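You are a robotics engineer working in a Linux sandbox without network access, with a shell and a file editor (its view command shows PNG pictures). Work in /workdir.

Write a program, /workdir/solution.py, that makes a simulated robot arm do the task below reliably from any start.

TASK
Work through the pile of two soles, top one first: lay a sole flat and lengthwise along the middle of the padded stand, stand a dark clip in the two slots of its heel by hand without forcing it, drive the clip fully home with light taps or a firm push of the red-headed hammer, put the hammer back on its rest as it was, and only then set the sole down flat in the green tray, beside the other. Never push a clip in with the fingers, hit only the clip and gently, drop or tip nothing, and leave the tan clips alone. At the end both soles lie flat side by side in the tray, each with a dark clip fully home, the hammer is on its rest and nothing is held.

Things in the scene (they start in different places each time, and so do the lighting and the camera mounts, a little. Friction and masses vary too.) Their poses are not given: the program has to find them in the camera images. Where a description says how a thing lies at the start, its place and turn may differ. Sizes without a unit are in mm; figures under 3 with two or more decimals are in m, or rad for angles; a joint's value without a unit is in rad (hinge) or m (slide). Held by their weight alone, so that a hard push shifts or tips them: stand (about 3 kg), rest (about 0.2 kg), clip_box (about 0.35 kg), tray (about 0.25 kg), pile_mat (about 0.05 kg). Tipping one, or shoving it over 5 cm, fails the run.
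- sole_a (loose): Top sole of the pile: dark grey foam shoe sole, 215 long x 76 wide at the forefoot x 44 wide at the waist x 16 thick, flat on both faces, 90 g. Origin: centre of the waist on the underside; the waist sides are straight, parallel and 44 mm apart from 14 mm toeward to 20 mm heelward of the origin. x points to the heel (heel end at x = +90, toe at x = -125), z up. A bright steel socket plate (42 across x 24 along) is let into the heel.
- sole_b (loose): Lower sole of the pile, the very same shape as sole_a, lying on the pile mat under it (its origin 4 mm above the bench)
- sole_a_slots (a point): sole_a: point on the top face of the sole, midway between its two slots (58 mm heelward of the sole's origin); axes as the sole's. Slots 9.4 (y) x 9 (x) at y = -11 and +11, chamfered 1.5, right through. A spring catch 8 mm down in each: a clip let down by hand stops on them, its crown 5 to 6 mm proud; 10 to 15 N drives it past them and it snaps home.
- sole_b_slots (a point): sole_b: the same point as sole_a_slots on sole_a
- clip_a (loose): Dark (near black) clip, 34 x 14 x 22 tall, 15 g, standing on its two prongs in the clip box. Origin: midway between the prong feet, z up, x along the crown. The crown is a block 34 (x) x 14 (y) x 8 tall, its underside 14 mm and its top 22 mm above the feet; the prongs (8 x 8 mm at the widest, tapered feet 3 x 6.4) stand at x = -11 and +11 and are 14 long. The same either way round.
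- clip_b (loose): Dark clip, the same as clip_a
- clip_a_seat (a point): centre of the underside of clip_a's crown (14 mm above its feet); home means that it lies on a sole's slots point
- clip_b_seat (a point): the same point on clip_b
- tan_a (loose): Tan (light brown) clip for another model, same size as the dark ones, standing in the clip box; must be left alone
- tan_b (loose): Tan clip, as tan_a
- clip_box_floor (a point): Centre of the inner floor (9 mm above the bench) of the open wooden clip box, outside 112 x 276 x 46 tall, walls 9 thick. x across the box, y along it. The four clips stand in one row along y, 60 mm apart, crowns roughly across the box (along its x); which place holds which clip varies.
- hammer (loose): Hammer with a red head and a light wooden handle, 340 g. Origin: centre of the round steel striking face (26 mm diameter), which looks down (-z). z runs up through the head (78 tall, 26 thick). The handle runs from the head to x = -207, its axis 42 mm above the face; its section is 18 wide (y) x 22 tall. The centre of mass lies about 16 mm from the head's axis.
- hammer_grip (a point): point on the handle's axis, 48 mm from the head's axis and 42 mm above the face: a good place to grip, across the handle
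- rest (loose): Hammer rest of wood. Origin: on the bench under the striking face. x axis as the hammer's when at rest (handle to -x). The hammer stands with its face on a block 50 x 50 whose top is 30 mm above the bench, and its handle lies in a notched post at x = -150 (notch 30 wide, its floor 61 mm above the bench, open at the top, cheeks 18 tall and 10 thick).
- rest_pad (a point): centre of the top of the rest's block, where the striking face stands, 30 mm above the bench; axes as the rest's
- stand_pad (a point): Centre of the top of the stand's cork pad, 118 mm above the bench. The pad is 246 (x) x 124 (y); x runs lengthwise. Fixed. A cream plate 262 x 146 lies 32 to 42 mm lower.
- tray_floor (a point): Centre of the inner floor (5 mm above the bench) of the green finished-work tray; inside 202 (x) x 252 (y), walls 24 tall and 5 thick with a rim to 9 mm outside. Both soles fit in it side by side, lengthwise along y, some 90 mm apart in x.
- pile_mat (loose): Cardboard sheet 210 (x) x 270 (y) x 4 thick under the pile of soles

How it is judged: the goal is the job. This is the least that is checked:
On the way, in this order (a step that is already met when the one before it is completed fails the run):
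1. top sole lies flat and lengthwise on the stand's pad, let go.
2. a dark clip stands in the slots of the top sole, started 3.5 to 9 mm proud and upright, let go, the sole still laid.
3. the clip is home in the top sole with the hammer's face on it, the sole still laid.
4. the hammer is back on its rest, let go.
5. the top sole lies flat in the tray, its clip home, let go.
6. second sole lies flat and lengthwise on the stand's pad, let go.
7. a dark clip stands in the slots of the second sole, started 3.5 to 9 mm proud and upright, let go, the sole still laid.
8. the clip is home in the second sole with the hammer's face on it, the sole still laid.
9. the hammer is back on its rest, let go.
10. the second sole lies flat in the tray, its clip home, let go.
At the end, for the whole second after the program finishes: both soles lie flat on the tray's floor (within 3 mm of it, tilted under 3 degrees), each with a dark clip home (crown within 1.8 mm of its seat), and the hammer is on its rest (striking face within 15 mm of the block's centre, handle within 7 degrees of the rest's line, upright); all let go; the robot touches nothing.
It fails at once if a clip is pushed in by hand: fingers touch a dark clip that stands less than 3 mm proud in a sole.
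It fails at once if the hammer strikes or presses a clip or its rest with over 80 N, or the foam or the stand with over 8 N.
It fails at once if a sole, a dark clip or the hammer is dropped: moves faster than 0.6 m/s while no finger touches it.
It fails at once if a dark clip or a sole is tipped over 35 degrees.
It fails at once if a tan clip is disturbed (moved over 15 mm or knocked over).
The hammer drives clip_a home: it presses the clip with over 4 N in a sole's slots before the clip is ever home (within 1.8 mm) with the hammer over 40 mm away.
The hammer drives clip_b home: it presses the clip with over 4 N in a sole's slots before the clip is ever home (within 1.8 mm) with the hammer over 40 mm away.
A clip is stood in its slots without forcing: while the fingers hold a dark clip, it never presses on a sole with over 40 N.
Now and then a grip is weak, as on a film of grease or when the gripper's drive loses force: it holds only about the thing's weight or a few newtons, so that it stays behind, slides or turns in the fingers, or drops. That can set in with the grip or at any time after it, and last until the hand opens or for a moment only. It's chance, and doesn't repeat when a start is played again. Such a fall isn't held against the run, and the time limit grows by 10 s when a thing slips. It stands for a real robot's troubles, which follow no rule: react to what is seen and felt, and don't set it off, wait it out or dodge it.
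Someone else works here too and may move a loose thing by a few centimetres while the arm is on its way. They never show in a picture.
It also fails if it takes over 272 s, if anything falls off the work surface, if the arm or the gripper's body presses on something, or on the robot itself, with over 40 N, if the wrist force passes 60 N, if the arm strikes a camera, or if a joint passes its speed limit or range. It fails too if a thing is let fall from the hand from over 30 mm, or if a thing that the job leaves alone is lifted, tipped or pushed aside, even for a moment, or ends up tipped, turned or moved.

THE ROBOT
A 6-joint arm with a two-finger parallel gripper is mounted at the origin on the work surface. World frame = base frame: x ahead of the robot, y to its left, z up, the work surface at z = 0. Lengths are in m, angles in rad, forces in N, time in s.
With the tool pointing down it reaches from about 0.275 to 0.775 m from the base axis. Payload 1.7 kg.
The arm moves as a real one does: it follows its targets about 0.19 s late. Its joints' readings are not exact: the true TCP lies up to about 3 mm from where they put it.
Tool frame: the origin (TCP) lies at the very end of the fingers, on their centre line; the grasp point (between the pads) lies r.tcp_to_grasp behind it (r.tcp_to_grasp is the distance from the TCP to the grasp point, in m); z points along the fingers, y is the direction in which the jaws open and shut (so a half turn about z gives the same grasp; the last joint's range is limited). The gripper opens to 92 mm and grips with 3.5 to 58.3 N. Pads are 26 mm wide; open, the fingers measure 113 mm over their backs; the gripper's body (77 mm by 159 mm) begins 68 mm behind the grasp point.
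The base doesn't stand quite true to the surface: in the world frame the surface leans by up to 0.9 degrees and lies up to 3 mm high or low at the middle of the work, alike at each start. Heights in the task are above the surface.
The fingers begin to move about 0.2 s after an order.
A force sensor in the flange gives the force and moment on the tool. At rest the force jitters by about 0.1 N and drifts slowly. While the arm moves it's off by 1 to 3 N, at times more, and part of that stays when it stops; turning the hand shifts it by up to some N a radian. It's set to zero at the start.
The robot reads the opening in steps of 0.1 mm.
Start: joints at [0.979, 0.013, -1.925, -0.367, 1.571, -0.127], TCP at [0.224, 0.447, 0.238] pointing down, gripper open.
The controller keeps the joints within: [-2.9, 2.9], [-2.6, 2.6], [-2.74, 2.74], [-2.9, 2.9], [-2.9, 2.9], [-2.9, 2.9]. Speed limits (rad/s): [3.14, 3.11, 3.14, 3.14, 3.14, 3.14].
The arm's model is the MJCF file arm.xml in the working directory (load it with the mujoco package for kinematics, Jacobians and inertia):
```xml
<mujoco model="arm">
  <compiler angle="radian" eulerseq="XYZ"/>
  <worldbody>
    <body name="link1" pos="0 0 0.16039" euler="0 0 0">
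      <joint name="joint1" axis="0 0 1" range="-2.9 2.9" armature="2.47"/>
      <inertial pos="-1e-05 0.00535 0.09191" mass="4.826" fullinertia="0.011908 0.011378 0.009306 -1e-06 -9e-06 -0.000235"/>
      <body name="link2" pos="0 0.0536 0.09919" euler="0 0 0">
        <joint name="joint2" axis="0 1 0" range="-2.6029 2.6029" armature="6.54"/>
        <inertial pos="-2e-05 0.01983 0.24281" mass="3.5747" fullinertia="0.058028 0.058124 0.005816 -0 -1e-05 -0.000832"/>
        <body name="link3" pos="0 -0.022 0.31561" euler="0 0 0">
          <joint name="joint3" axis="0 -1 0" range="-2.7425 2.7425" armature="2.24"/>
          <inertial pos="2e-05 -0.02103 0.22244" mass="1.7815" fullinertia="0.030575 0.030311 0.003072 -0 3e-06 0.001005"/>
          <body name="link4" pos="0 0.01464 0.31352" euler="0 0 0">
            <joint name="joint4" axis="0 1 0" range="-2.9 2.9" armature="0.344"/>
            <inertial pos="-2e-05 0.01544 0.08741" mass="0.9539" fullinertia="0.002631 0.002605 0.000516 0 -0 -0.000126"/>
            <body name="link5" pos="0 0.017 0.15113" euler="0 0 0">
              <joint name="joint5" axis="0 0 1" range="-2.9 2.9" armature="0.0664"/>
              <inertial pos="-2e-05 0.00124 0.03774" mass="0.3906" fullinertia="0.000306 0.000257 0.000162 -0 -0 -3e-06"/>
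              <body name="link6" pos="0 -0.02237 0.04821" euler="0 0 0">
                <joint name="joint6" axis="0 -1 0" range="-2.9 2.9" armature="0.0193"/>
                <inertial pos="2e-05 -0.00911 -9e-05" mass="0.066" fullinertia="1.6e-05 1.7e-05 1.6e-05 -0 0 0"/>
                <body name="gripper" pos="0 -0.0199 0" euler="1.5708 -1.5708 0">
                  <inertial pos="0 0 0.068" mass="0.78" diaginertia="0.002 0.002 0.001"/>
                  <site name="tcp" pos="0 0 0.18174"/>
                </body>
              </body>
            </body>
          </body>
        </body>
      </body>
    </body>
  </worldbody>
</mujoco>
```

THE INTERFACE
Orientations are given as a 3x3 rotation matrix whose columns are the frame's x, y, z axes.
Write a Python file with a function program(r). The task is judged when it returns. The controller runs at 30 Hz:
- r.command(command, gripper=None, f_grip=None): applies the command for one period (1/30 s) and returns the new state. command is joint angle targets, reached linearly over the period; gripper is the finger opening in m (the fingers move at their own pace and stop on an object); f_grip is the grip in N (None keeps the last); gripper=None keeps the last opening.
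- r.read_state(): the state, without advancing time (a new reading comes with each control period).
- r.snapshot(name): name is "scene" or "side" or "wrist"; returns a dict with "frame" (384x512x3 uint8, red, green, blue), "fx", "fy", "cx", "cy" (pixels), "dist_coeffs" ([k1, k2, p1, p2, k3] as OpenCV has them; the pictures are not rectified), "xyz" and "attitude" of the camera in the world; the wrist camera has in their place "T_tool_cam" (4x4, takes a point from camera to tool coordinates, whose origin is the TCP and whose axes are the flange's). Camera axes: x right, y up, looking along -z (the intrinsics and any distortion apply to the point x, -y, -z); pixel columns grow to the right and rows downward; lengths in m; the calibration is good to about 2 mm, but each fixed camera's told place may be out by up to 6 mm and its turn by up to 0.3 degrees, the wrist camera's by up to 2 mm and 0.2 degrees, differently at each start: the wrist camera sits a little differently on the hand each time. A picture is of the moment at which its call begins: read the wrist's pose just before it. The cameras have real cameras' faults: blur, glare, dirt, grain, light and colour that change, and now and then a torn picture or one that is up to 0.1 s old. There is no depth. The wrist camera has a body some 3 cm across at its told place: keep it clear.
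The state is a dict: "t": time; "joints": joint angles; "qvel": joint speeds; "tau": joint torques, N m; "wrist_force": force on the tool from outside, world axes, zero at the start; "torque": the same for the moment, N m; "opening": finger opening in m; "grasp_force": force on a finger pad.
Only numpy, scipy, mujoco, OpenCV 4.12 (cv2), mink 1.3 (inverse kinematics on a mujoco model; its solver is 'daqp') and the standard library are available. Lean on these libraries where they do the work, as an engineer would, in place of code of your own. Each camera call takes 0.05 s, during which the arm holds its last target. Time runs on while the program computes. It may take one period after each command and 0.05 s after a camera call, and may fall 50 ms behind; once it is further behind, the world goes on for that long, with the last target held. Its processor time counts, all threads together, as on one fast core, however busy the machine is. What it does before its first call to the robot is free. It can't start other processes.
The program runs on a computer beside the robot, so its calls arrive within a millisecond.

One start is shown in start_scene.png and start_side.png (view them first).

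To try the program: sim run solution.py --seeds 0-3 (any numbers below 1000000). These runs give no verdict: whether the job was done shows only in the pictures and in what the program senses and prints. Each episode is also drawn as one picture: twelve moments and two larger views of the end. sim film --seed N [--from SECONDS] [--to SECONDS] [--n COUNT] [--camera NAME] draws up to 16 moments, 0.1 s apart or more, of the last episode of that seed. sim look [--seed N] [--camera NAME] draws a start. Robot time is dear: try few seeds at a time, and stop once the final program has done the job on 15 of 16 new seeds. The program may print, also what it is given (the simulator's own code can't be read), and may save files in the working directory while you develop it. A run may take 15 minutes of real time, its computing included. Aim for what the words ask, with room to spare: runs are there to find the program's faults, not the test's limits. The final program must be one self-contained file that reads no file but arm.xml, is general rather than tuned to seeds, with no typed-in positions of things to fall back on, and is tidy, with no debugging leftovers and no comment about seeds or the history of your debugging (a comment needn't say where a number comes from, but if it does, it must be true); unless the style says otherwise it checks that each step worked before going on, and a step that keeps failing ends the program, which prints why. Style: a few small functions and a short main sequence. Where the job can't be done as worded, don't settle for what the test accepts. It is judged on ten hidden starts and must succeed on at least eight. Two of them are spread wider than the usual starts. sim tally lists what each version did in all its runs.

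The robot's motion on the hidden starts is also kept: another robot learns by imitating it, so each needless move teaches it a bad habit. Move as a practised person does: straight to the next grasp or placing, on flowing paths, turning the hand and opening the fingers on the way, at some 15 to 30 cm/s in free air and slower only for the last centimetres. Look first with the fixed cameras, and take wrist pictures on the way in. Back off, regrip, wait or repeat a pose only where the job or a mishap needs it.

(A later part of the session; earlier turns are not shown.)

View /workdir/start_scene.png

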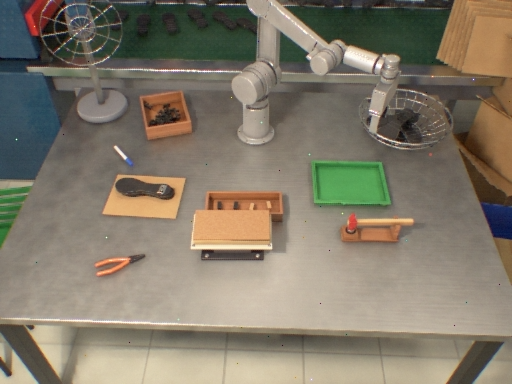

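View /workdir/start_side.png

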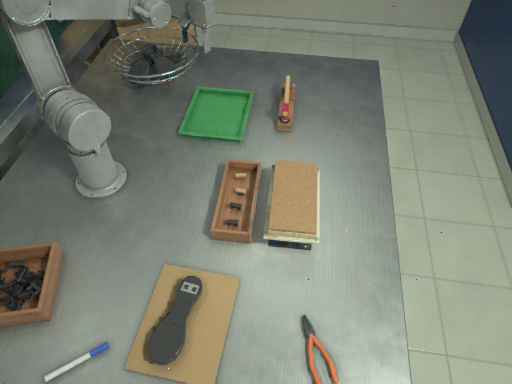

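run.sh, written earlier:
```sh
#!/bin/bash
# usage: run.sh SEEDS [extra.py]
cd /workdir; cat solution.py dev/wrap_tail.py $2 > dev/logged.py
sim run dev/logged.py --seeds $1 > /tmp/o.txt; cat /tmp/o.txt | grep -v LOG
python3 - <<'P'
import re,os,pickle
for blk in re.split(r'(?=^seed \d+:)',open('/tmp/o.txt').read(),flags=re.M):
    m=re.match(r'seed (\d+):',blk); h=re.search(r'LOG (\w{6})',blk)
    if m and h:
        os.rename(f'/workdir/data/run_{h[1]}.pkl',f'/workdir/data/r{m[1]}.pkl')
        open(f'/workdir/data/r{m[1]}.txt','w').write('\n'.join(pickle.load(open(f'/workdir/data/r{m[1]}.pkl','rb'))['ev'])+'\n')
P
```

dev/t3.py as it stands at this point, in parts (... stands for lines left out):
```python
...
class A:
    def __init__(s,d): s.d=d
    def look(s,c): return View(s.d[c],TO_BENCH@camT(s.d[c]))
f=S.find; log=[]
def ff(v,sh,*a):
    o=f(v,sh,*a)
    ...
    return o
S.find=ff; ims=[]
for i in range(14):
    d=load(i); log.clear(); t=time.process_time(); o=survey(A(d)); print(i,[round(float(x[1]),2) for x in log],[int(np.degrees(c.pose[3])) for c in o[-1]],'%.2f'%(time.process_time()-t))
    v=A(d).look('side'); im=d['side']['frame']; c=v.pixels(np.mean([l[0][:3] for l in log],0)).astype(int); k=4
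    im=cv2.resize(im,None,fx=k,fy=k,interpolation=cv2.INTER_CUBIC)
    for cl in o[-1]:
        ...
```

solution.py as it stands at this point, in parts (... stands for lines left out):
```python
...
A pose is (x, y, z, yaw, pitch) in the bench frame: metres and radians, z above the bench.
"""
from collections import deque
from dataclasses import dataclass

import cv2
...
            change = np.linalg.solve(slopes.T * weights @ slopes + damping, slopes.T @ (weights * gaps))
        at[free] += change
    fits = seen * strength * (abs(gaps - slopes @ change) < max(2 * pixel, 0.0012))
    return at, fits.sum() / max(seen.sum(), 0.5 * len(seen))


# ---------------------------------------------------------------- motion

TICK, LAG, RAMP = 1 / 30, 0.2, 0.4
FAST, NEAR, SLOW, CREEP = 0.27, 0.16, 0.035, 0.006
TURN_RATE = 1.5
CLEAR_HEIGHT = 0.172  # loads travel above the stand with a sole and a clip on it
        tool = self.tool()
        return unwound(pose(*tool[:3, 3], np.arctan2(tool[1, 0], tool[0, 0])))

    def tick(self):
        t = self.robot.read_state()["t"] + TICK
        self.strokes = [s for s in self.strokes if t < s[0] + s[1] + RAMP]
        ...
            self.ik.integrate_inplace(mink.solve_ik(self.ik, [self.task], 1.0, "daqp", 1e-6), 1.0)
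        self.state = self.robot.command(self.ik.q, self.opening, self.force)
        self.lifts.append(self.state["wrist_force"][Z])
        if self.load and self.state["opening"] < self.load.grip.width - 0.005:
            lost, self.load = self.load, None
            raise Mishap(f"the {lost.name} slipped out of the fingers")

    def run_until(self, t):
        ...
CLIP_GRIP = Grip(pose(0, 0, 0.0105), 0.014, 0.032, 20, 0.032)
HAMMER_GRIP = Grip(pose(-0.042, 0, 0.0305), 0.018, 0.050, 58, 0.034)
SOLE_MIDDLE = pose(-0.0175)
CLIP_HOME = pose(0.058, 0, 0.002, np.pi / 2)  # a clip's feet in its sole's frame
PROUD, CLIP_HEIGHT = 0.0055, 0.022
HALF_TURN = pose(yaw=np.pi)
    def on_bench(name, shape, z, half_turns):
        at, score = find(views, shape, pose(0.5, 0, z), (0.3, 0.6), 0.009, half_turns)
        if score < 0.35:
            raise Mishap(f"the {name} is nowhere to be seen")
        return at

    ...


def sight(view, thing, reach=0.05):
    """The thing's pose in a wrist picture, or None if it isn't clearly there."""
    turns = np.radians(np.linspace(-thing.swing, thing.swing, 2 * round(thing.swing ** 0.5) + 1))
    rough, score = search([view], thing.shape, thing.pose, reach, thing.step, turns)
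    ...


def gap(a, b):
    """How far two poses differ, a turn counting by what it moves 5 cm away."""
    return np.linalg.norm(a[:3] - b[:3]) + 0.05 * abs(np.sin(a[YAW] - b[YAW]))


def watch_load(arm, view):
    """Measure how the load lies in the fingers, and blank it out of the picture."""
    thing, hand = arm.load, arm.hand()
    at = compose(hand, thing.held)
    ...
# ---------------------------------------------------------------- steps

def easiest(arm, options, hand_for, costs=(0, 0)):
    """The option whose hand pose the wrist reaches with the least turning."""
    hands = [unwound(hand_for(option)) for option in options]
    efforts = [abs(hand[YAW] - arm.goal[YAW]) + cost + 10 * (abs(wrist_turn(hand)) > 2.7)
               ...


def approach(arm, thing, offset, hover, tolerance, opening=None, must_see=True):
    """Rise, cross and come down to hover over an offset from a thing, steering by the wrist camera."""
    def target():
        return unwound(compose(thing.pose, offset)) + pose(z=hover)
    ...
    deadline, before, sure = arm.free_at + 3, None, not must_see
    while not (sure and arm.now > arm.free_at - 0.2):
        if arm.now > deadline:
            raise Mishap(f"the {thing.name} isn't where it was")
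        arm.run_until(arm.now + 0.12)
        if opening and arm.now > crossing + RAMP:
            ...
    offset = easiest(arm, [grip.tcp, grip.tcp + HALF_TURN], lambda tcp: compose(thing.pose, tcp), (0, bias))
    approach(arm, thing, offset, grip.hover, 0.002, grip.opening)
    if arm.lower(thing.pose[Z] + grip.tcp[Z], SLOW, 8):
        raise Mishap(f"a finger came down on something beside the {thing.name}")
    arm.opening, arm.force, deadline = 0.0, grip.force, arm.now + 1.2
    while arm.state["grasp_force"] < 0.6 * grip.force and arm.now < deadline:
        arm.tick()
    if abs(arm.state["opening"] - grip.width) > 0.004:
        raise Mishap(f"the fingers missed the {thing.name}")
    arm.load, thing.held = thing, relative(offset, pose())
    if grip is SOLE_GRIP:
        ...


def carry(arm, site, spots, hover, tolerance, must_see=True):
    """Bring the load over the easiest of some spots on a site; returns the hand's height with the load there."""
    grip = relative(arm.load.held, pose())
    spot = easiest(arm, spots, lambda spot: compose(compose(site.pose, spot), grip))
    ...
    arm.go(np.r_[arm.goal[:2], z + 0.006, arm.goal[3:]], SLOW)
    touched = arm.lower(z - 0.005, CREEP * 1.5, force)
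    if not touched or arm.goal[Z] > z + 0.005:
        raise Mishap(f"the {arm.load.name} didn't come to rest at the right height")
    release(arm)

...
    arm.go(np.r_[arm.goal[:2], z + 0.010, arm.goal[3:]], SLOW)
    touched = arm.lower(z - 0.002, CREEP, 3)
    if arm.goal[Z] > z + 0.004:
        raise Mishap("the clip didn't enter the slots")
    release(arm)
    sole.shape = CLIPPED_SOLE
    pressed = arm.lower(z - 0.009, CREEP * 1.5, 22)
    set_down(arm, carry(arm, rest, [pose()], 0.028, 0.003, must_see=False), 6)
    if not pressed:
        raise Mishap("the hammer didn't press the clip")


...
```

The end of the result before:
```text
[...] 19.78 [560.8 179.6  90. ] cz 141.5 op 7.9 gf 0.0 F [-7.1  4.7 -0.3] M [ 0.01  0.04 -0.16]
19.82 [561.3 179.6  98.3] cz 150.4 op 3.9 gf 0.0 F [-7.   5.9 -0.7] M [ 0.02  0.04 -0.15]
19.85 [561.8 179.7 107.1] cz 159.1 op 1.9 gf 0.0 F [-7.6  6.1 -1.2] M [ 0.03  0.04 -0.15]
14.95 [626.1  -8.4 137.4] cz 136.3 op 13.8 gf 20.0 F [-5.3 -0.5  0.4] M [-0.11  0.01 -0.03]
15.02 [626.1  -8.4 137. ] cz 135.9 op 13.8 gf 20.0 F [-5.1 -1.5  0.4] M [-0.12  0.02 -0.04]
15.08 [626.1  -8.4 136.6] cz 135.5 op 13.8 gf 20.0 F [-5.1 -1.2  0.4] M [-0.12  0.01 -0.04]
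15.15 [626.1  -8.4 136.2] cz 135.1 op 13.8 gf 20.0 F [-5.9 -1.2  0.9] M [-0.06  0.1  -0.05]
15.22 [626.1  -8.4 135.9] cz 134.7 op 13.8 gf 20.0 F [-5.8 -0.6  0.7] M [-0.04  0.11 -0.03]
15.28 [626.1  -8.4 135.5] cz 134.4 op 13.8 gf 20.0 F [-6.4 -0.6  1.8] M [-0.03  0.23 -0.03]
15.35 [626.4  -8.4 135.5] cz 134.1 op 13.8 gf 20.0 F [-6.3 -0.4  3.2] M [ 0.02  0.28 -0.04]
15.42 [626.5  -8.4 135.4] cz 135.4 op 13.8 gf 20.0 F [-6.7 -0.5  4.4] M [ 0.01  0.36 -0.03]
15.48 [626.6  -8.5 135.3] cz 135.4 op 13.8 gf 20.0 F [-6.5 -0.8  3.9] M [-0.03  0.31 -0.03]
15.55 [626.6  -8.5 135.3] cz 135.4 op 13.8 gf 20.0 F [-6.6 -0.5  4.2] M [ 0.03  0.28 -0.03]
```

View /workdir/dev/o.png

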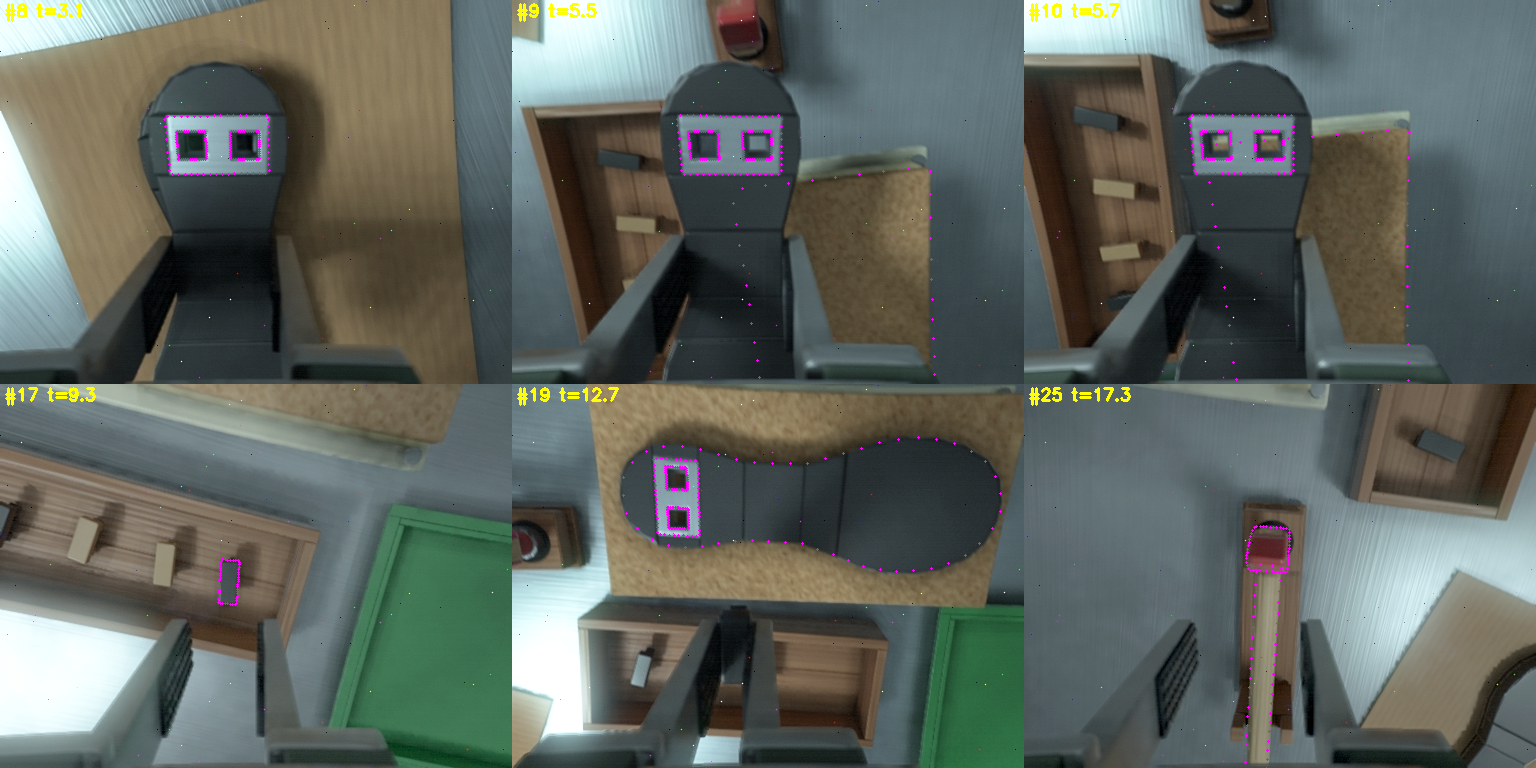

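```bash
cd /workdir/dev && python3 - <<'E'
s=open('p1_vision.py').read()
s=s.replace("max(seen.sum(), 0.5 * len(seen))","max(seen.sum(), 0.25 * len(seen))")
open('p1_vision.py','w').write(s)
s=open('p2_motion.py').read()
s=s.replace("FAST, NEAR, SLOW, CREEP = 0.27, 0.16, 0.035, 0.006","FAST, NEAR, SLOW, CREEP = 0.27, 0.18, 0.04, 0.008")
s=s.replace('''            lost, self.load = self.load, None
            raise Mishap(f"the {lost.name} slipped out of the fingers")''','''            raise Mishap(f"the {self.load.name} slipped out of the fingers")''')
s=s.replace('''if self.load and self.state["opening"] < self.load.grip.width - 0.005:''','''if self.load and not self.holding():''')
s=s.replace('''    def tick(self):''','''    def holding(self):
        return self.state["opening"] > self.load.grip.width - 0.004

    def tick(self):''')
open('p2_motion.py','w').write(s)
E
cat > p3_task.py <<'E'

# ---------------------------------------------------------------- things

@dataclass
class Grip:
    tcp: np.ndarray  # where the fingertips go, in the thing's frame
    width: float
    opening: float
    force: float
    hover: float     # height above there at which the fingers are still clear


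@dataclass
class Thing:
    name: str
    shape: list
    pose: np.ndarray
    swing: float             # how far its turn may be off, in degrees
    grip: Grip = None
    detail: list = None      # the part of the shape to use for the exact fit, if not all of it
    area: np.ndarray = None  # the box in which to look for another like it
    held: np.ndarray = None  # its pose in the hand


SOLE_GRIP = Grip(pose(0.002, 0, 0.0045), 0.044, 0.066, 30, 0.018)
CLIP_GRIP = Grip(pose(0, 0, 0.0105), 0.014, 0.032, 20, 0.022)
HAMMER_GRIP = Grip(pose(-0.042, 0, 0.0305), 0.018, 0.050, 58, 0.028)
SOLE_MIDDLE = pose(-0.0175)
CLIP_HOME = pose(0.058, 0, 0.002, np.pi / 2)  # a clip's feet in its sole's frame
PROUD, CLIP_HEIGHT = 0.0055, 0.022
HALF_TURN = pose(yaw=np.pi)


def all_turns(degrees):
    return np.radians(np.arange(0, degrees, 10))


def find(views, name, shape, z, degrees):
    """Locate a shape on the bench with the fixed cameras; the nearer camera counts for more."""
    rough, score = search(views, shape, pose(0.5, 0, z), (0.3, 0.6), 0.009, all_turns(degrees))
    if score < 0.35:
        raise Mishap(f"the {name} is nowhere to be seen")
    fits = [refine(view, shape, rough, 0.014) for view in views]
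    weights = [(share + 0.01) / np.linalg.norm(view.eye - rough[:3]) ** 2 for view, (_, share) in zip(views, fits)]
    return np.average([at for at, _ in fits], 0, weights)


def survey(arm):
    views = [arm.look("scene"), arm.look("side")]
    pile, hammer = find(views, "pile", CLIPPED_SOLE, 0.020, 360), find(views, "hammer", HAMMER + REST, 0.030, 360)
    return SimpleNamespace(
        pad=Thing("pad", PAD, find(views, "pad", PAD, 0.118, 180), 6),
        tray=Thing("tray", TRAY, find(views, "tray", TRAY, 0.005, 180), 9),
        box=Thing("clip box", BOX, find(views, "clip box", BOX, 0.009, 180), 9),
        hammer=Thing("hammer", HAMMER, hammer, 12, HAMMER_GRIP), rest=Thing("rest", REST, hammer, 6),
        soles=[Thing("top sole", SOLE, pile, 20, SOLE_GRIP, SOCKET),
               Thing("second sole", SOLE, pile - pose(z=0.016), 25, SOLE_GRIP)])


def choose_clip(arm, box):
    """The place in the box's row that looks most like a dark clip to the fixed cameras."""
    rows = []
    for view in (arm.look("scene"), arm.look("side")):
        at, _ = search([view], BOX, box.pose, 0.04, 0.004, np.radians([-4, 0, 4]))
        rows.append([search([view], CLIP, compose(at, pose(y=y)), 0.018, 0.003, all_turns(180)[::2])
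                     for y in (-0.09, -0.03, 0.03, 0.09)])
    (_, _), (clip, _) = max(zip(*rows), key=lambda place: place[0][1] + place[1][1])
    return Thing("clip", CLIP, clip, 90, CLIP_GRIP, area=at)


def sight(view, thing, around=None, reach=0.05):
    """The thing's pose in a wrist picture, or None if it isn't clearly there."""
    turns = np.radians(np.linspace(-thing.swing, thing.swing, 2 * round(thing.swing ** 0.5) + 1))
    rough, score = search([view], thing.shape, thing.pose if around is None else around, reach, 0.003, turns)
    at, share = refine(view, thing.detail or thing.shape, rough, 0.005)
    return at if share > 0.4 and (score > 0.62 or thing.shape is not CLIP) else None


def gap(a, b):
    """How far two poses differ, a turn counting by what it moves 5 cm away."""
    return np.linalg.norm(a[:3] - b[:3]) + 0.05 * abs(np.sin(a[YAW] - b[YAW]))


def watch_load(arm, view):
    """Measure how the load lies in the fingers, and blank it out of the picture."""
    thing, hand = arm.load, arm.hand()
    at = compose(hand, thing.held)
    if thing.grip is not CLIP_GRIP:
        fit, share = refine(view, thing.detail or thing.shape, at, 0.005)
        if share > 0.3:
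            thing.held = relative(hand, fit)
    for _, corners in thing.shape:
        view.hide(placed(at, corners * 1.05))


# ---------------------------------------------------------------- moves

def easiest(arm, options, hand_for, costs=(0, 0)):
    """The option whose hand pose the wrist reaches with the least turning."""
    hands = [unwound(hand_for(option)) for option in options]
    efforts = [abs(hand[YAW] - arm.goal[YAW]) + cost + 10 * (abs(wrist_turn(hand)) > 2.7)
               for hand, cost in zip(hands, costs)]
    return options[np.argmin(efforts)]


def at_height(at, z):
    return np.r_[at[:2], z, at[3:]]


def approach(arm, thing, offset, hover, tolerance, opening=None, must_see=True):
    """Rise, cross and come down to hover over an offset from a thing, steering by the wrist camera."""
    def target():
        return unwound(compose(thing.pose, offset)) + pose(z=hover)

    height = CLEAR_HEIGHT - (arm.load.held[Z] if arm.load else 0)
    if arm.goal[Z] < height:
        arm.go(at_height(arm.goal, height), FAST if height - arm.goal[Z] > 0.07 else NEAR)
    crossing = arm.free_at
    arm.go(at_height(target(), height), FAST)
    arm.go(at_height(target(), min(height, target()[Z] + 0.022)), NEAR)
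    arm.go(target(), SLOW)
    deadline, before, sure = arm.free_at + 2, None, not must_see
    while not (sure and arm.now > arm.free_at - 0.17):
        if arm.now > deadline:
            raise Mishap(f"the {thing.name} isn't where it was")
        arm.run_until(arm.now + 0.12)
        if opening and arm.now > crossing + RAMP:
            arm.opening = opening
        distance = np.linalg.norm((arm.hand() - arm.goal)[:2])
        if distance > 0.13:
            continue
        view = arm.look()
        if arm.load:
            watch_load(arm, view)
        seen = sight(view, thing)
        if seen is None and thing.area is not None and distance < 0.03 and before is None:
            seen = sight(view, thing, thing.area, (0.04, 0.12))
        if seen is not None:
            sure = before is not None and gap(seen, before) < tolerance
            if sure:
                thing.pose = seen
                arm.go(target(), NEAR, start=arm.now)
            before = seen


def pick(arm, thing, bias=0.0):
    """Take hold of a thing, unless it is held already; the bias speaks for the hand's x along the thing's."""
    if arm.load is thing:
        return
    grip = thing.grip
    offset = easiest(arm, [grip.tcp, grip.tcp + HALF_TURN], lambda tcp: compose(thing.pose, tcp), (0, bias))
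    approach(arm, thing, offset, grip.hover, 0.002, grip.opening)
    if arm.lower(thing.pose[Z] + grip.tcp[Z], SLOW, 8):
        raise Mishap(f"a finger came down on something beside the {thing.name}")
    arm.opening, arm.force, deadline = 0.0, grip.force, arm.now + 1.2
    while arm.state["grasp_force"] < 0.6 * grip.force and arm.now < deadline:
        arm.tick()
    if abs(arm.state["opening"] - grip.width) > 0.004:
        raise Mishap(f"the fingers missed the {thing.name}")
    arm.load, thing.held = thing, relative(offset, pose())
    if grip is SOLE_GRIP:
        watch_load(arm, arm.look())
        arm.camera_shift[Y, 3] += thing.held[Y]
        thing.held[Y] = 0


def release(arm):
    thing, arm.load = arm.load, None
    thing.pose, arm.opening, deadline = compose(arm.hand(), thing.held), thing.grip.opening, arm.now + 1
    while arm.state["opening"] < thing.grip.width + 0.006 and arm.now < deadline:
        arm.tick()


def carry(arm, site, spots, hover, tolerance, must_see=False):
    """Bring the load over the easiest of some spots on a site; returns the hand's height with the load there."""
    grip = relative(arm.load.held, pose())
    spot = easiest(arm, spots, lambda spot: compose(compose(site.pose, spot), grip))
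    approach(arm, site, compose(spot, grip), hover, tolerance, must_see=must_see)
    return site.pose[Z] + spot[Z] + grip[Z]


def set_down(arm, z, force):
    arm.go(at_height(arm.goal, z + 0.007), SLOW)
    touched = arm.lower(z - 0.005, CREEP, force)
    if not touched or arm.goal[Z] > z + 0.005:
        raise Mishap(f"the {arm.load.name} didn't come to rest at the right height")
    release(arm)


# ---------------------------------------------------------------- the job

def move_sole(arm, sole, site, middle):
    pick(arm, sole, bias=4 if sole.detail else 0)
    spots = [compose(middle + turn, -SOLE_MIDDLE) for turn in (0, HALF_TURN)]
    set_down(arm, carry(arm, site, spots, 0.014, 0.004), 4)
    sole.detail = None


def stand_clip(arm, clip, sole):
    pick(arm, clip)
    z = carry(arm, sole, [CLIP_HOME + pose(z=PROUD) + turn for turn in (0, HALF_TURN)], 0.016, 0.001, True)
    arm.go(at_height(arm.goal, z + 0.010), SLOW)
    arm.lower(z - 0.002, CREEP * 0.8, 3)
    if arm.goal[Z] > z + 0.004:
        raise Mishap("the clip didn't enter the slots")
    release(arm)
    sole.shape = CLIPPED_SOLE


def drive_clip(arm, hammer, sole, rest):
    pick(arm, hammer, bias=4)
    rest.pose = hammer.pose.copy()
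    face = pose(*CLIP_HOME[:2], CLIP_HOME[Z] + CLIP_HEIGHT, hammer.pose[YAW] - sole.pose[YAW])
    z = carry(arm, sole, [face], 0.018, 0.003)
    arm.go(at_height(arm.goal, z + 0.012), SLOW)
    if not arm.lower(z - 0.009, CREEP, 22):
        raise Mishap("the hammer didn't press the clip")


def return_hammer(arm, hammer, rest):
    pick(arm, hammer, bias=4)
    set_down(arm, carry(arm, rest, [pose()], 0.024, 0.003), 6)


def recover(arm, thing, cell):
    arm.brake()
    if arm.load and arm.holding():
        set_down(arm, carry(arm, Thing("place", thing.shape, thing.pose, 1), [pose()], 0.024, 0), 6)
    else:
        arm.load, arm.opening = None, thing.grip.opening
        arm.run_until(arm.now + 0.4)


def persist(cell, step, arm, thing, *rest):
    for tries_left in (3, 2, 1, 0):
        try:
            return step(arm, thing, *rest)
        except Mishap as mishap:
            if not tries_left:
                raise
            print(f"{mishap}; trying again")
            recover(arm, thing, cell)


def program(r):
    arm = Arm(r)
    try:
        cell = survey(arm)
        for sole, side in zip(cell.soles, (0.046, -0.046)):
            clip = choose_clip(arm, cell.box)
            persist(cell, move_sole, arm, sole, cell.pad, pose())
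            persist(cell, stand_clip, arm, clip, sole)
            persist(cell, drive_clip, arm, cell.hammer, sole, cell.rest)
            persist(cell, return_hammer, arm, cell.hammer, cell.rest)
            persist(cell, move_sole, arm, sole, cell.tray, pose(side, yaw=np.pi / 2))
        arm.go(arm.goal + pose(z=0.07), NEAR)
    except Mishap as mishap:
        print("Stopped:", mishap)
        arm.brake()
        arm.load = None
    arm.run_until(arm.free_at + RAMP + LAG)
E
sed -i 's/^from dataclasses import dataclass/from dataclasses import dataclass\nfrom types import SimpleNamespace/' p1_vision.py
cat p1_vision.py p2_motion.py p3_task.py > ../solution.py
python3 - <<'E'
s=open('t3.py').read()
s=s.replace("f=S.find; log=[]","f=S.search; log=[]").replace("S.find=ff","S.search=ff")
s=s.replace("o=survey(A(d)); print(i,[round(float(x[1]),2) for x in log],[int(np.degrees(c.pose[3])) for c in o[-1]]","c=survey(A(d)); t=time.process_time(); o=[[choose_clip(A(d),c.box)]]; print(i,np.array([x[1] for x in log]).reshape(2,4).sum(0).round(2)")
s=s.replace("for l in log],0)","for l in log[4:]],0)")
open('t3.py','w').write(s)
E
export OMP_NUM_THREADS=1 OPENBLAS_NUM_THREADS=1; python3 t3.py; cd ..; dev/run.sh 1; cat data/r1.txt
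```

```text
0 [1.4  0.69 1.43 0.63] 0.04
1 [1.55 0.65 0.5  1.45] 0.04
2 [0.51 1.49 0.64 1.26] 0.05
3 [0.6  0.57 1.54 1.39] 0.05
4 [0.54 0.64 1.02 1.13] 0.05
5 [1.17 0.63 1.29 0.62] 0.04
6 [1.39 0.62 0.52 1.  ] 0.04
7 [0.41 0.59 1.48 1.54] 0.04
8 [1.4  1.54 0.56 0.42] 0.04
9 [1.27 1.38 0.73 0.77] 0.05
10 [0.8  1.51 1.48 0.72] 0.05
11 [0.6  1.44 1.48 0.48] 0.05
12 [1.52 0.43 1.58 0.56] 0.04
13 [0.79 1.12 1.29 0.61] 0.05
seed 1: ran (43.45 s, 0.28 s of it while the program computed)
  peaks (forces smoothed over 0.04 s; joint_speed as a share of its limit): {'wrist_N': 20.34, 'joint_speed': 0.62}
  printed:
    the clip didn't enter the slots; trying again
    the hammer didn't come to rest at the right height; trying again
    Stopped: the place isn't where it was
seed 1 drawn, picture: /workdir/pics/film_18_1.png
1 run
  0.37 > pick top sole(344.2 317.2 20.0 y73.0 p0.0)
  1.05    #4 sight top sole (323.8 328.2 20.0 y62.4 p0.0) s0.67 f0.96 ok  hand (278.3 391.1 211.2 y67.8 p0.0)
  1.20    #5 sight top sole (323.7 328.0 20.0 y62.2 p0.0) s0.70 f0.97 ok  hand (302.0 365.7 198.8 y69.6 p0.0)
  1.35    #6 sight top sole (324.2 327.4 20.0 y62.6 p0.0) s0.74 f0.98 ok  hand (325.5 341.6 184.7 y71.4 p0.0)
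  1.50    #7 sight top sole (324.0 327.4 20.0 y62.4 p0.0) s0.74 f0.96 ok  hand (338.3 326.9 164.3 y71.3 p0.0)
  1.65    #8 sight top sole (323.8 327.6 20.0 y62.3 p0.0) s0.74 f0.97 ok  hand (336.2 324.9 138.9 y67.4 p0.0)
  1.80    #9 sight top sole (323.9 327.8 20.0 y62.3 p0.0) s0.73 f0.98 ok  hand (329.8 327.4 112.0 y63.8 p0.0)
  1.95    #10 sight top sole (324.1 327.7 20.0 y62.3 p0.0) s0.73 f0.98 ok  hand (327.6 328.2 86.2 y62.6 p0.0)
  2.10    #11 sight top sole (324.4 327.5 20.0 y62.5 p0.0) s0.72 f0.98 ok  hand (326.8 328.1 67.6 y62.3 p0.0)
  3.18 lower to 24.5 -> False at (324.5 328.7 24.1 y62.6 p0.0) F 0.3
  3.52    #12 held (-1.9 1.0 -4.5 y0.1 p0.0) f0.98
  3.52 > carry pad(630.9 -86.1 118.0 y94.1 p0.0)
  5.93    #13 held (-1.8 0.1 -4.5 y0.1 p0.0) f0.96
  5.93    #13 sight pad (629.4 -83.6 118.0 y94.1 p0.0) s0.17 f0.59 ok  hand (568.2 17.4 178.5 y88.0 p0.0)
  6.08    #14 held (-1.8 0.1 -4.5 y0.0 p0.0) f0.95
  6.08    #14 sight pad (629.9 -84.2 118.0 y94.4 p0.0) s0.18 f0.63 ok  hand (591.5 -12.5 178.5 y90.3 p0.0)
  6.23    #15 held (-1.8 -0.1 -4.5 y0.1 p0.0) f0.95
  6.23    #15 sight pad (628.8 -83.9 118.0 y93.7 p0.0) s0.25 f0.67 ok  hand (613.8 -40.9 176.9 y92.5 p0.0)
  6.38    #16 held (-1.8 -0.2 -4.5 y0.2 p0.0) f0.95
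  6.38    #16 sight pad (629.7 -84.3 118.0 y94.2 p0.0) s0.46 f0.90 ok  hand (625.7 -57.9 166.7 y93.7 p0.0)
  6.53    #17 held (-1.8 -0.1 -4.5 y0.1 p0.0) f0.95
  6.53    #17 sight pad (629.7 -84.0 118.0 y94.2 p0.0) s0.46 f0.91 ok  hand (628.6 -62.8 156.1 y94.1 p0.0)
  8.12 lower to 117.5 -> True at (628.4 -64.7 122.2 y94.1 p0.0) F 4.1
  8.12 > release 
  8.38 > pick clip(455.9 -132.5 9.0 y2.0 p0.0)
  9.45    #18 sight clip (477.9 -86.3 9.0 y22.6 p0.0) s0.25 f0.39 NO  hand (562.4 -90.9 172.2 y58.8 p0.0)
  9.60    #19 sight clip (476.1 -86.4 9.0 y15.8 p0.0) s0.37 f0.35 NO  hand (539.8 -99.6 172.3 y46.9 p0.0)
  9.75    #20 sight clip (477.3 -85.2 9.0 y16.0 p0.0) s0.50 f0.37 NO  hand (516.5 -108.9 172.2 y34.4 p0.0)
  9.90    #21 sight clip (454.8 -126.7 9.0 y10.7 p0.0) s0.80 f0.84 ok  hand (492.5 -118.3 172.3 y21.7 p0.0)
 10.05    #22 sight clip (455.0 -126.2 9.0 y11.6 p0.0) s0.86 f0.85 ok  hand (471.5 -126.9 170.0 y10.5 p0.0)
 10.20    #23 sight clip (454.9 -125.9 9.0 y11.7 p0.0) s0.87 f0.79 ok  hand (460.5 -131.8 158.7 y4.3 p0.0)
 10.35    #24 sight clip (454.7 -125.9 9.0 y10.8 p0.0) s0.84 f0.80 ok  hand (458.1 -132.6 135.9 y3.6 p0.0)
 10.50    #25 sight clip (454.9 -126.2 9.0 y10.5 p0.0) s0.84 f0.73 ok  hand (456.5 -131.9 108.3 y6.8 p0.0)
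 10.65    #26 sight clip (453.9 -126.5 9.0 y10.7 p0.0) s0.70 f0.74 ok  hand (455.6 -130.2 82.9 y9.9 p0.0)
 10.80    #27 sight clip (453.3 -126.5 9.0 y12.0 p0.0) s0.60 f0.75 NO  hand (455.0 -129.4 65.9 y10.6 p0.0)
 11.95 lower to 19.5 -> False at (452.8 -126.0 19.0 y10.7 p0.0) F 0.5
 12.28 > carry top sole(628.7 -66.5 117.7 y94.3 p0.0)
 13.62    #28 sight top sole (628.6 -63.7 117.7 y94.2 p0.0) s0.79 f0.85 ok  hand (532.5 -73.1 184.9 y7.9 p0.0)
 13.77    #29 sight top sole (628.6 -64.4 117.7 y94.6 p0.0) s0.88 f0.84 ok  hand (563.5 -51.7 184.8 y6.7 p0.0)
 13.92    #30 sight top sole (628.0 -64.9 117.7 y94.5 p0.0) s0.89 f0.86 ok  hand (594.7 -30.2 184.8 y5.6 p0.0)
 14.07    #31 sight top sole (628.5 -65.1 117.7 y94.9 p0.0) s0.52 f0.82 ok  hand (616.6 -14.5 180.6 y4.9 p0.0)
 14.22    #32 sight top sole (640.7 -65.1 117.7 y85.5 p0.0) s0.42 f0.43 ok  hand (621.8 -8.4 171.5 y4.6 p0.0)
 14.37    #33 sight top sole (640.8 -64.5 117.7 y89.5 p0.0) s0.38 f0.38 NO  hand (624.2 -7.5 167.1 y4.6 p0.0)
 14.52    #34 sight top sole (638.5 -64.6 117.7 y87.2 p0.0) s0.34 f0.33 NO  hand (623.7 -7.5 160.1 y4.6 p0.0)
 14.67    #35 sight top sole (637.1 -64.5 117.7 y87.6 p0.0) s0.32 f0.41 ok  hand (623.4 -7.5 154.4 y4.8 p0.0)
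 14.82    #36 sight top sole (636.9 -64.4 117.7 y88.0 p0.0) s0.31 f0.42 ok  hand (623.5 -7.5 152.2 y4.9 p0.0)
 15.53 lower to 133.7 -> True at (637.8 -6.3 144.5 y-1.7 p0.0) F 5.0
 15.53 MISHAP the clip didn't enter the slots
 15.53 > recover clip(453.9 -126.5 9.0 y10.7 p0.0)
 15.53 > carry place(453.9 -126.5 9.0 y10.7 p0.0)
 16.60    #37 sight place (480.4 -166.1 9.0 y6.6 p0.0) s0.15 f0.24 NO  hand (532.4 -74.6 184.0 y5.7 p0.0)
 16.75    #38 sight place (473.1 -85.7 9.0 y4.5 p0.0) s0.31 f0.44 NO  hand (500.9 -95.1 184.1 y7.8 p0.0)
 16.90    #39 sight place (483.8 -165.1 9.0 y15.0 p0.0) s0.32 f0.23 NO  hand (473.7 -113.3 180.7 y9.6 p0.0)
 17.05    #40 sight place (470.5 -87.4 9.0 y2.5 p0.0) s0.30 f0.39 NO  hand (460.1 -122.9 167.4 y10.5 p0.0)
 17.20    #41 sight place (470.6 -87.4 9.0 y4.0 p0.0) s0.30 f0.42 NO  hand (457.5 -125.2 143.8 y10.8 p0.0)
 17.35    #42 sight place (472.0 -86.8 9.0 y7.5 p0.0) s0.32 f0.40 NO  hand (457.0 -125.4 116.1 y10.9 p0.0)
 17.50    #43 sight place (471.6 -88.1 9.0 y10.0 p0.0) s0.39 f0.39 NO  hand (456.8 -125.4 90.0 y10.9 p0.0)
 17.65    #44 sight place (473.3 -88.3 9.0 y8.6 p0.0) s0.43 f0.40 NO  hand (456.4 -125.2 71.1 y10.9 p0.0)
 19.50 lower to 14.5 -> True at (454.5 -126.7 19.6 y10.7 p0.0) F 7.1
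 19.50 > release 
 19.77 > pick clip(454.5 -126.7 9.1 y10.7 p0.0)
 19.90    #45 sight clip (473.4 -88.6 9.1 y6.0 p0.0) s0.45 f0.29 NO  hand (454.2 -126.6 18.6 y10.7 p0.0)
 19.90    #45 sight clip (473.1 -88.8 9.0 y6.9 p0.0) s0.47 f0.32 NO  hand (454.2 -126.6 18.6 y10.7 p0.0)
 20.05    #46 sight clip (473.2 -87.8 9.1 y3.7 p0.0) s0.47 f0.35 NO  hand (453.9 -126.5 20.9 y10.7 p0.0)
 20.05    #46 sight clip (473.1 -87.8 9.0 y3.8 p0.0) s0.46 f0.35 NO  hand (453.9 -126.5 20.9 y10.7 p0.0)
 20.20    #47 sight clip (478.8 -128.4 9.1 y-17.6 p0.0) s0.44 f0.28 NO  hand (453.4 -126.3 36.6 y10.7 p0.0)
 20.20    #47 sight clip (456.8 -125.8 9.0 y6.0 p0.0) s0.44 f0.55 NO  hand (453.4 -126.3 36.6 y10.7 p0.0)
 20.35    #48 sight clip (454.8 -126.9 9.1 y10.2 p0.0) s0.69 f0.75 ok  hand (452.3 -125.8 68.9 y10.7 p0.0)
 20.50    #49 sight clip (456.3 -126.6 9.1 y10.7 p0.0) s0.87 f0.78 ok  hand (453.7 -126.3 109.6 y10.7 p0.0)
 20.65    #50 sight clip (456.4 -126.2 9.1 y10.6 p0.0) s0.87 f0.83 ok  hand (454.8 -126.7 146.5 y10.7 p0.0)
 20.80    #51 sight clip (456.2 -126.5 9.1 y11.1 p0.0) s0.88 f0.84 ok  hand (455.7 -127.1 161.9 y10.7 p0.0)
 20.95    #52 sight clip (456.8 -126.3 9.1 y9.3 p0.0) s0.88 f0.80 ok  hand (457.0 -127.7 150.3 y10.7 p0.0)
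 21.10    #53 sight clip (456.7 -126.5 9.1 y9.8 p0.0) s0.87 f0.76 ok  hand (456.5 -127.5 123.7 y10.7 p0.0)
 21.25    #54 sight clip (455.7 -126.8 9.1 y10.0 p0.0) s0.85 f0.72 ok  hand (456.4 -127.5 96.7 y10.7 p0.0)
 21.40    #55 sight clip (455.1 -126.9 9.1 y10.7 p0.0) s0.64 f0.68 ok  hand (455.9 -127.3 73.6 y10.8 p0.0)
 21.55    #56 sight clip (454.3 -126.6 9.1 y8.7 p0.0) s0.56 f0.79 NO  hand (455.8 -127.3 60.1 y10.4 p0.0)
 22.67 lower to 19.6 -> False at (454.2 -126.6 19.2 y10.7 p0.0) F 0.6
 23.00 > carry top sole(636.9 -64.4 117.7 y88.0 p0.0)
 24.33    #57 sight top sole (628.6 -63.8 117.7 y93.8 p0.0) s0.79 f0.84 ok  hand (534.7 -77.3 184.9 y5.2 p0.0)
 24.48    #58 sight top sole (628.6 -64.4 117.7 y94.6 p0.0) s0.84 f0.81 ok  hand (566.3 -56.8 184.8 y3.0 p0.0)
 24.63    #59 sight top sole (628.0 -64.8 117.7 y94.8 p0.0) s0.83 f0.81 ok  hand (599.0 -35.6 185.2 y0.8 p0.0)
 24.78    #60 sight top sole (644.5 -64.4 117.7 y90.3 p0.0) s0.46 f0.39 NO  hand (625.8 -18.0 182.5 y-0.9 p0.0)
 24.93    #61 sight top sole (644.3 -63.9 117.7 y90.0 p0.0) s0.31 f0.38 NO  hand (634.1 -9.9 174.1 y-0.9 p0.0)
 27.18 lower to 133.7 -> True at (623.3 -7.0 135.8 y4.8 p0.0) F 3.1
 27.18 > release 
 27.45 > pick hammer(570.6 129.1 30.0 y276.9 p0.0)
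 28.38    #62 sight hammer (592.4 114.4 30.0 y284.8 p0.0) s0.14 f0.11 NO  hand (603.9 54.3 172.7 y-25.7 p0.0)
 28.53    #63 sight hammer (590.2 112.2 30.0 y273.5 p0.0) s0.21 f0.31 NO  hand (596.0 78.5 172.9 y-37.5 p0.0)
 28.68    #64 sight hammer (587.1 120.6 30.0 y278.5 p0.0) s0.21 f0.26 NO  hand (587.9 103.8 172.9 y-50.0 p0.0)
 28.83    #65 sight hammer (567.3 138.0 30.0 y282.1 p0.0) s0.40 f0.49 ok  hand (579.5 129.8 172.9 y-62.8 p0.0)
 28.98    #66 sight hammer (567.9 138.7 30.0 y275.6 p0.0) s0.52 f0.57 ok  hand (572.3 153.4 171.5 y-74.1 p0.0)
 29.13    #67 sight hammer (568.1 138.4 30.0 y275.5 p0.0) s0.57 f0.69 ok  hand (569.0 167.2 162.6 y-80.6 p0.0)
 29.28    #68 sight hammer (568.1 138.5 30.0 y275.4 p0.0) s0.53 f0.58 ok  hand (567.4 170.6 139.0 y-82.6 p0.0)
 29.43    #69 sight hammer (567.7 138.9 30.0 y274.2 p0.0) s0.49 f0.60 ok  hand (566.5 172.0 118.5 y-83.2 p0.0)
 30.78 lower to 60.5 -> False at (564.5 180.9 60.7 y-85.8 p0.0) F 0.6
 31.15 > carry top sole(628.0 -64.8 117.7 y94.8 p0.0)
 32.22    #70 held (41.2 -1.3 -30.5 y-3.4 p0.0) f0.48
 32.22    #70 sight top sole (626.3 -17.1 117.7 y95.1 p0.0) s0.32 f0.25 NO  hand (578.9 142.0 198.8 y-85.4 p0.0)
 32.37    #71 held (40.6 -1.1 -30.5 y-4.1 p0.0) f0.44
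 32.37    #71 sight top sole (631.4 -63.8 117.7 y93.8 p0.0) s0.39 f0.87 ok  hand (591.9 108.0 202.3 y-85.5 p0.0)
 32.52    #72 held (41.1 -1.3 -30.5 y-3.8 p0.0) f0.44
 32.52    #72 sight top sole (631.0 -64.0 117.7 y93.9 p0.0) s0.58 f0.90 ok  hand (605.2 73.1 202.0 y-85.6 p0.0)
 35.33 lower to 163.2 -> True at (627.6 35.7 172.2 y-86.7 p0.0) F 22.3
 35.33 > pick hammer(567.7 138.9 30.0 y274.2 p0.0)
 35.33 > carry rest(567.7 138.9 30.0 y274.2 p0.0)
 36.00    #73 held (41.1 -1.8 -30.5 y-5.3 p0.0) f0.44
 36.00    #73 sight rest (568.7 139.8 30.0 y274.9 p0.0) s0.21 f0.69 ok  hand (613.2 67.2 203.2 y-85.8 p0.0)
 36.15    #74 held (41.1 -1.5 -30.5 y-3.3 p0.0) f0.44
 36.15    #74 sight rest (568.6 141.2 30.0 y276.3 p0.0) s0.23 f0.69 ok  hand (597.3 100.4 203.0 y-84.6 p0.0)
 36.30    #75 held (40.7 -1.2 -30.5 y-4.3 p0.0) f0.46
 36.30    #75 sight rest (569.4 132.5 30.0 y276.6 p0.0) s0.25 f0.69 ok  hand (582.2 135.9 202.5 y-83.4 p0.0)
 36.45    #76 held (41.1 -1.5 -30.5 y-3.3 p0.0) f0.44
 36.45    #76 sight rest (568.6 140.6 30.0 y276.6 p0.0) s0.38 f0.86 ok  hand (570.2 165.1 198.0 y-82.1 p0.0)
 36.60    #77 held (41.7 -2.0 -30.5 y-4.7 p0.0) f0.42
 36.60    #77 sight rest (568.7 139.9 30.0 y276.7 p0.0) s0.43 f0.89 ok  hand (565.2 178.7 183.5 y-81.0 p0.0)
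 36.75    #78 held (41.3 -1.9 -30.5 y-3.8 p0.0) f0.39
 36.75    #78 sight rest (568.7 139.9 30.0 y276.8 p0.0) s0.41 f0.91 ok  hand (563.7 181.6 157.1 y-80.3 p0.0)
 36.90    #79 held (41.4 -1.7 -30.5 y-3.6 p0.0) f0.36
 36.90    #79 sight rest (568.8 139.6 30.0 y276.7 p0.0) s0.40 f0.92 ok  hand (563.2 181.9 130.8 y-80.1 p0.0)
 37.05    #80 held (41.7 -1.7 -30.5 y-4.9 p0.0) f0.41
 37.05    #80 sight rest (568.9 139.5 30.0 y276.7 p0.0) s0.38 f0.92 ok  hand (562.6 181.9 111.8 y-79.8 p0.0)
 37.73 lower to 55.5 -> True at (563.0 180.9 77.6 y-79.4 p0.0) F 7.9
 37.73 MISHAP the hammer didn't come to rest at the right height
 37.73 > recover hammer(567.7 138.9 30.0 y274.2 p0.0)
 37.73 > carry place(567.7 138.9 30.0 y274.2 p0.0)
 37.87    #81 held (42.7 -2.3 -30.5 y-4.5 p0.0) f0.39
 37.87    #81 sight place (519.8 93.2 30.0 y271.9 p0.0) s0.24 f0.06 NO  hand (563.9 180.7 75.1 y-79.4 p0.0)
 38.02    #82 held (42.1 -1.7 -30.5 y-4.4 p0.0) f0.42
 38.02    #82 sight place (517.4 93.5 30.0 y275.8 p0.0) s0.24 f0.06 NO  hand (561.6 180.1 76.4 y-79.4 p0.0)
 38.17    #83 held (42.4 -1.6 -30.5 y-2.6 p0.0) f0.41
 38.17    #83 sight place (516.7 95.7 30.0 y275.9 p0.0) s0.24 f0.05 NO  hand (558.7 179.3 90.3 y-79.4 p0.0)
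 38.32    #84 held (42.1 -1.6 -30.5 y-3.8 p0.0) f0.44
 38.32    #84 sight place (517.2 92.9 30.0 y277.9 p0.0) s0.22 f0.05 NO  hand (560.0 179.4 124.4 y-79.4 p0.0)
 38.47    #85 held (42.2 -1.9 -30.5 y-4.7 p0.0) f0.39
 38.47    #85 sight place (572.6 123.3 30.0 y276.4 p0.0) s0.20 f0.46 ok  hand (561.7 179.5 163.9 y-79.5 p0.0)
 38.62    #86 held (42.1 -2.0 -30.5 y-4.1 p0.0) f0.39
 38.62    #86 sight place (573.1 123.6 30.0 y277.6 p0.0) s0.20 f0.47 ok  hand (562.8 179.5 188.4 y-80.1 p0.0)
 38.77    #87 held (42.0 -2.2 -30.5 y-4.5 p0.0) f0.41
 38.77    #87 sight place (573.5 123.6 30.0 y277.8 p0.0) s0.19 f0.38 NO  hand (563.5 179.7 185.8 y-80.7 p0.0)
 38.92    #88 held (42.2 -2.1 -30.5 y-4.7 p0.0) f0.41
 38.92    #88 sight place (571.8 123.3 30.0 y278.8 p0.0) s0.20 f0.42 ok  hand (562.8 179.7 161.9 y-80.8 p0.0)
 39.07    #89 held (42.1 -1.9 -30.5 y-4.0 p0.0) f0.44
 39.07    #89 sight place (571.2 123.2 30.0 y278.2 p0.0) s0.17 f0.39 NO  hand (562.1 179.7 134.7 y-80.8 p0.0)
 39.22    #90 held (42.1 -1.9 -30.5 y-4.3 p0.0) f0.43
 39.22    #90 sight place (516.8 89.7 30.0 y271.2 p0.0) s0.22 f0.06 NO  hand (561.6 179.8 112.8 y-80.8 p0.0)
 39.37    #91 held (42.2 -2.0 -30.5 y-4.7 p0.0) f0.42
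 39.37    #91 sight place (516.4 90.6 30.0 y276.4 p0.0) s0.25 f0.07 NO  hand (562.0 179.9 101.2 y-80.8 p0.0)
 39.52    #92 held (42.3 -2.0 -30.5 y-4.0 p0.0) f0.44
 39.52    #92 sight place (517.4 91.8 30.0 y277.5 p0.0) s0.25 f0.06 NO  hand (563.0 180.2 95.5 y-80.9 p0.0)
 39.67    #93 held (42.1 -2.0 -30.5 y-4.0 p0.0) f0.44
 39.67    #93 sight place (516.5 94.3 30.0 y276.3 p0.0) s0.25 f0.07 NO  hand (562.9 180.2 89.5 y-80.9 p0.0)
 39.82    #94 held (42.2 -2.0 -30.5 y-4.5 p0.0) f0.42
 39.82    #94 sight place (516.5 94.5 30.0 y272.3 p0.0) s0.25 f0.05 NO  hand (562.7 180.2 85.5 y-80.9 p0.0)
 39.97    #95 held (42.1 -2.0 -30.5 y-4.7 p0.0) f0.43
 39.97    #95 sight place (516.5 95.5 30.0 y276.0 p0.0) s0.25 f0.06 NO  hand (562.9 180.3 84.8 y-80.9 p0.0)
 40.12    #96 held (42.2 -2.0 -30.5 y-4.4 p0.0) f0.43
 40.12    #96 sight place (516.9 93.2 30.0 y270.2 p0.0) s0.25 f0.06 NO  hand (563.0 180.3 84.9 y-80.9 p0.0)
 40.27    #97 held (42.3 -2.1 -30.5 y-4.9 p0.0) f0.45
 40.27    #97 sight place (517.2 93.6 30.0 y274.8 p0.0) s0.26 f0.05 NO  hand (563.0 180.4 84.7 y-80.9 p0.0)
 40.42    #98 held (42.3 -2.0 -30.5 y-4.2 p0.0) f0.43
 40.42    #98 sight place (517.0 93.9 30.0 y276.2 p0.0) s0.24 f0.06 NO  hand (562.9 180.3 84.6 y-80.9 p0.0)
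 40.57    #99 held (42.1 -1.9 -30.5 y-3.6 p0.0) f0.43
 40.57    #99 sight place (520.6 93.9 30.0 y273.4 p0.0) s0.24 f0.06 NO  hand (562.8 180.3 84.5 y-80.9 p0.0)
 40.72    #100 held (42.2 -2.0 -30.5 y-4.0 p0.0) f0.43
 40.72    #100 sight place (516.6 93.9 30.0 y277.0 p0.0) s0.25 f0.06 NO  hand (562.8 180.3 84.5 y-80.9 p0.0)
 40.87    #101 held (42.1 -1.9 -30.5 y-3.7 p0.0) f0.45
 40.87    #101 sight place (520.7 93.9 30.0 y273.4 p0.0) s0.24 f0.06 NO  hand (562.8 180.4 84.4 y-80.9 p0.0)
 41.02    #102 held (42.0 -2.0 -30.5 y-4.4 p0.0) f0.43
 41.02    #102 sight place (516.4 93.4 30.0 y275.7 p0.0) s0.25 f0.07 NO  hand (562.8 180.4 84.4 y-80.9 p0.0)
 41.17    #103 held (42.1 -1.9 -30.5 y-3.6 p0.0) f0.44
 41.17    #103 sight place (521.5 93.2 30.0 y274.0 p0.0) s0.24 f0.06 NO  hand (562.8 180.4 84.4 y-80.9 p0.0)
 41.32    #104 held (42.4 -1.9 -30.5 y-3.8 p0.0) f0.42
 41.32    #104 sight place (516.9 93.8 30.0 y276.0 p0.0) s0.25 f0.06 NO  hand (562.8 180.4 84.4 y-80.9 p0.0)
 41.47    #105 held (42.2 -1.9 -30.5 y-3.9 p0.0) f0.44
 41.47    #105 sight place (517.4 95.1 30.0 y277.0 p0.0) s0.25 f0.05 NO  hand (562.8 180.4 84.4 y-80.9 p0.0)
 41.47 MISHAP the place isn't where it was
```

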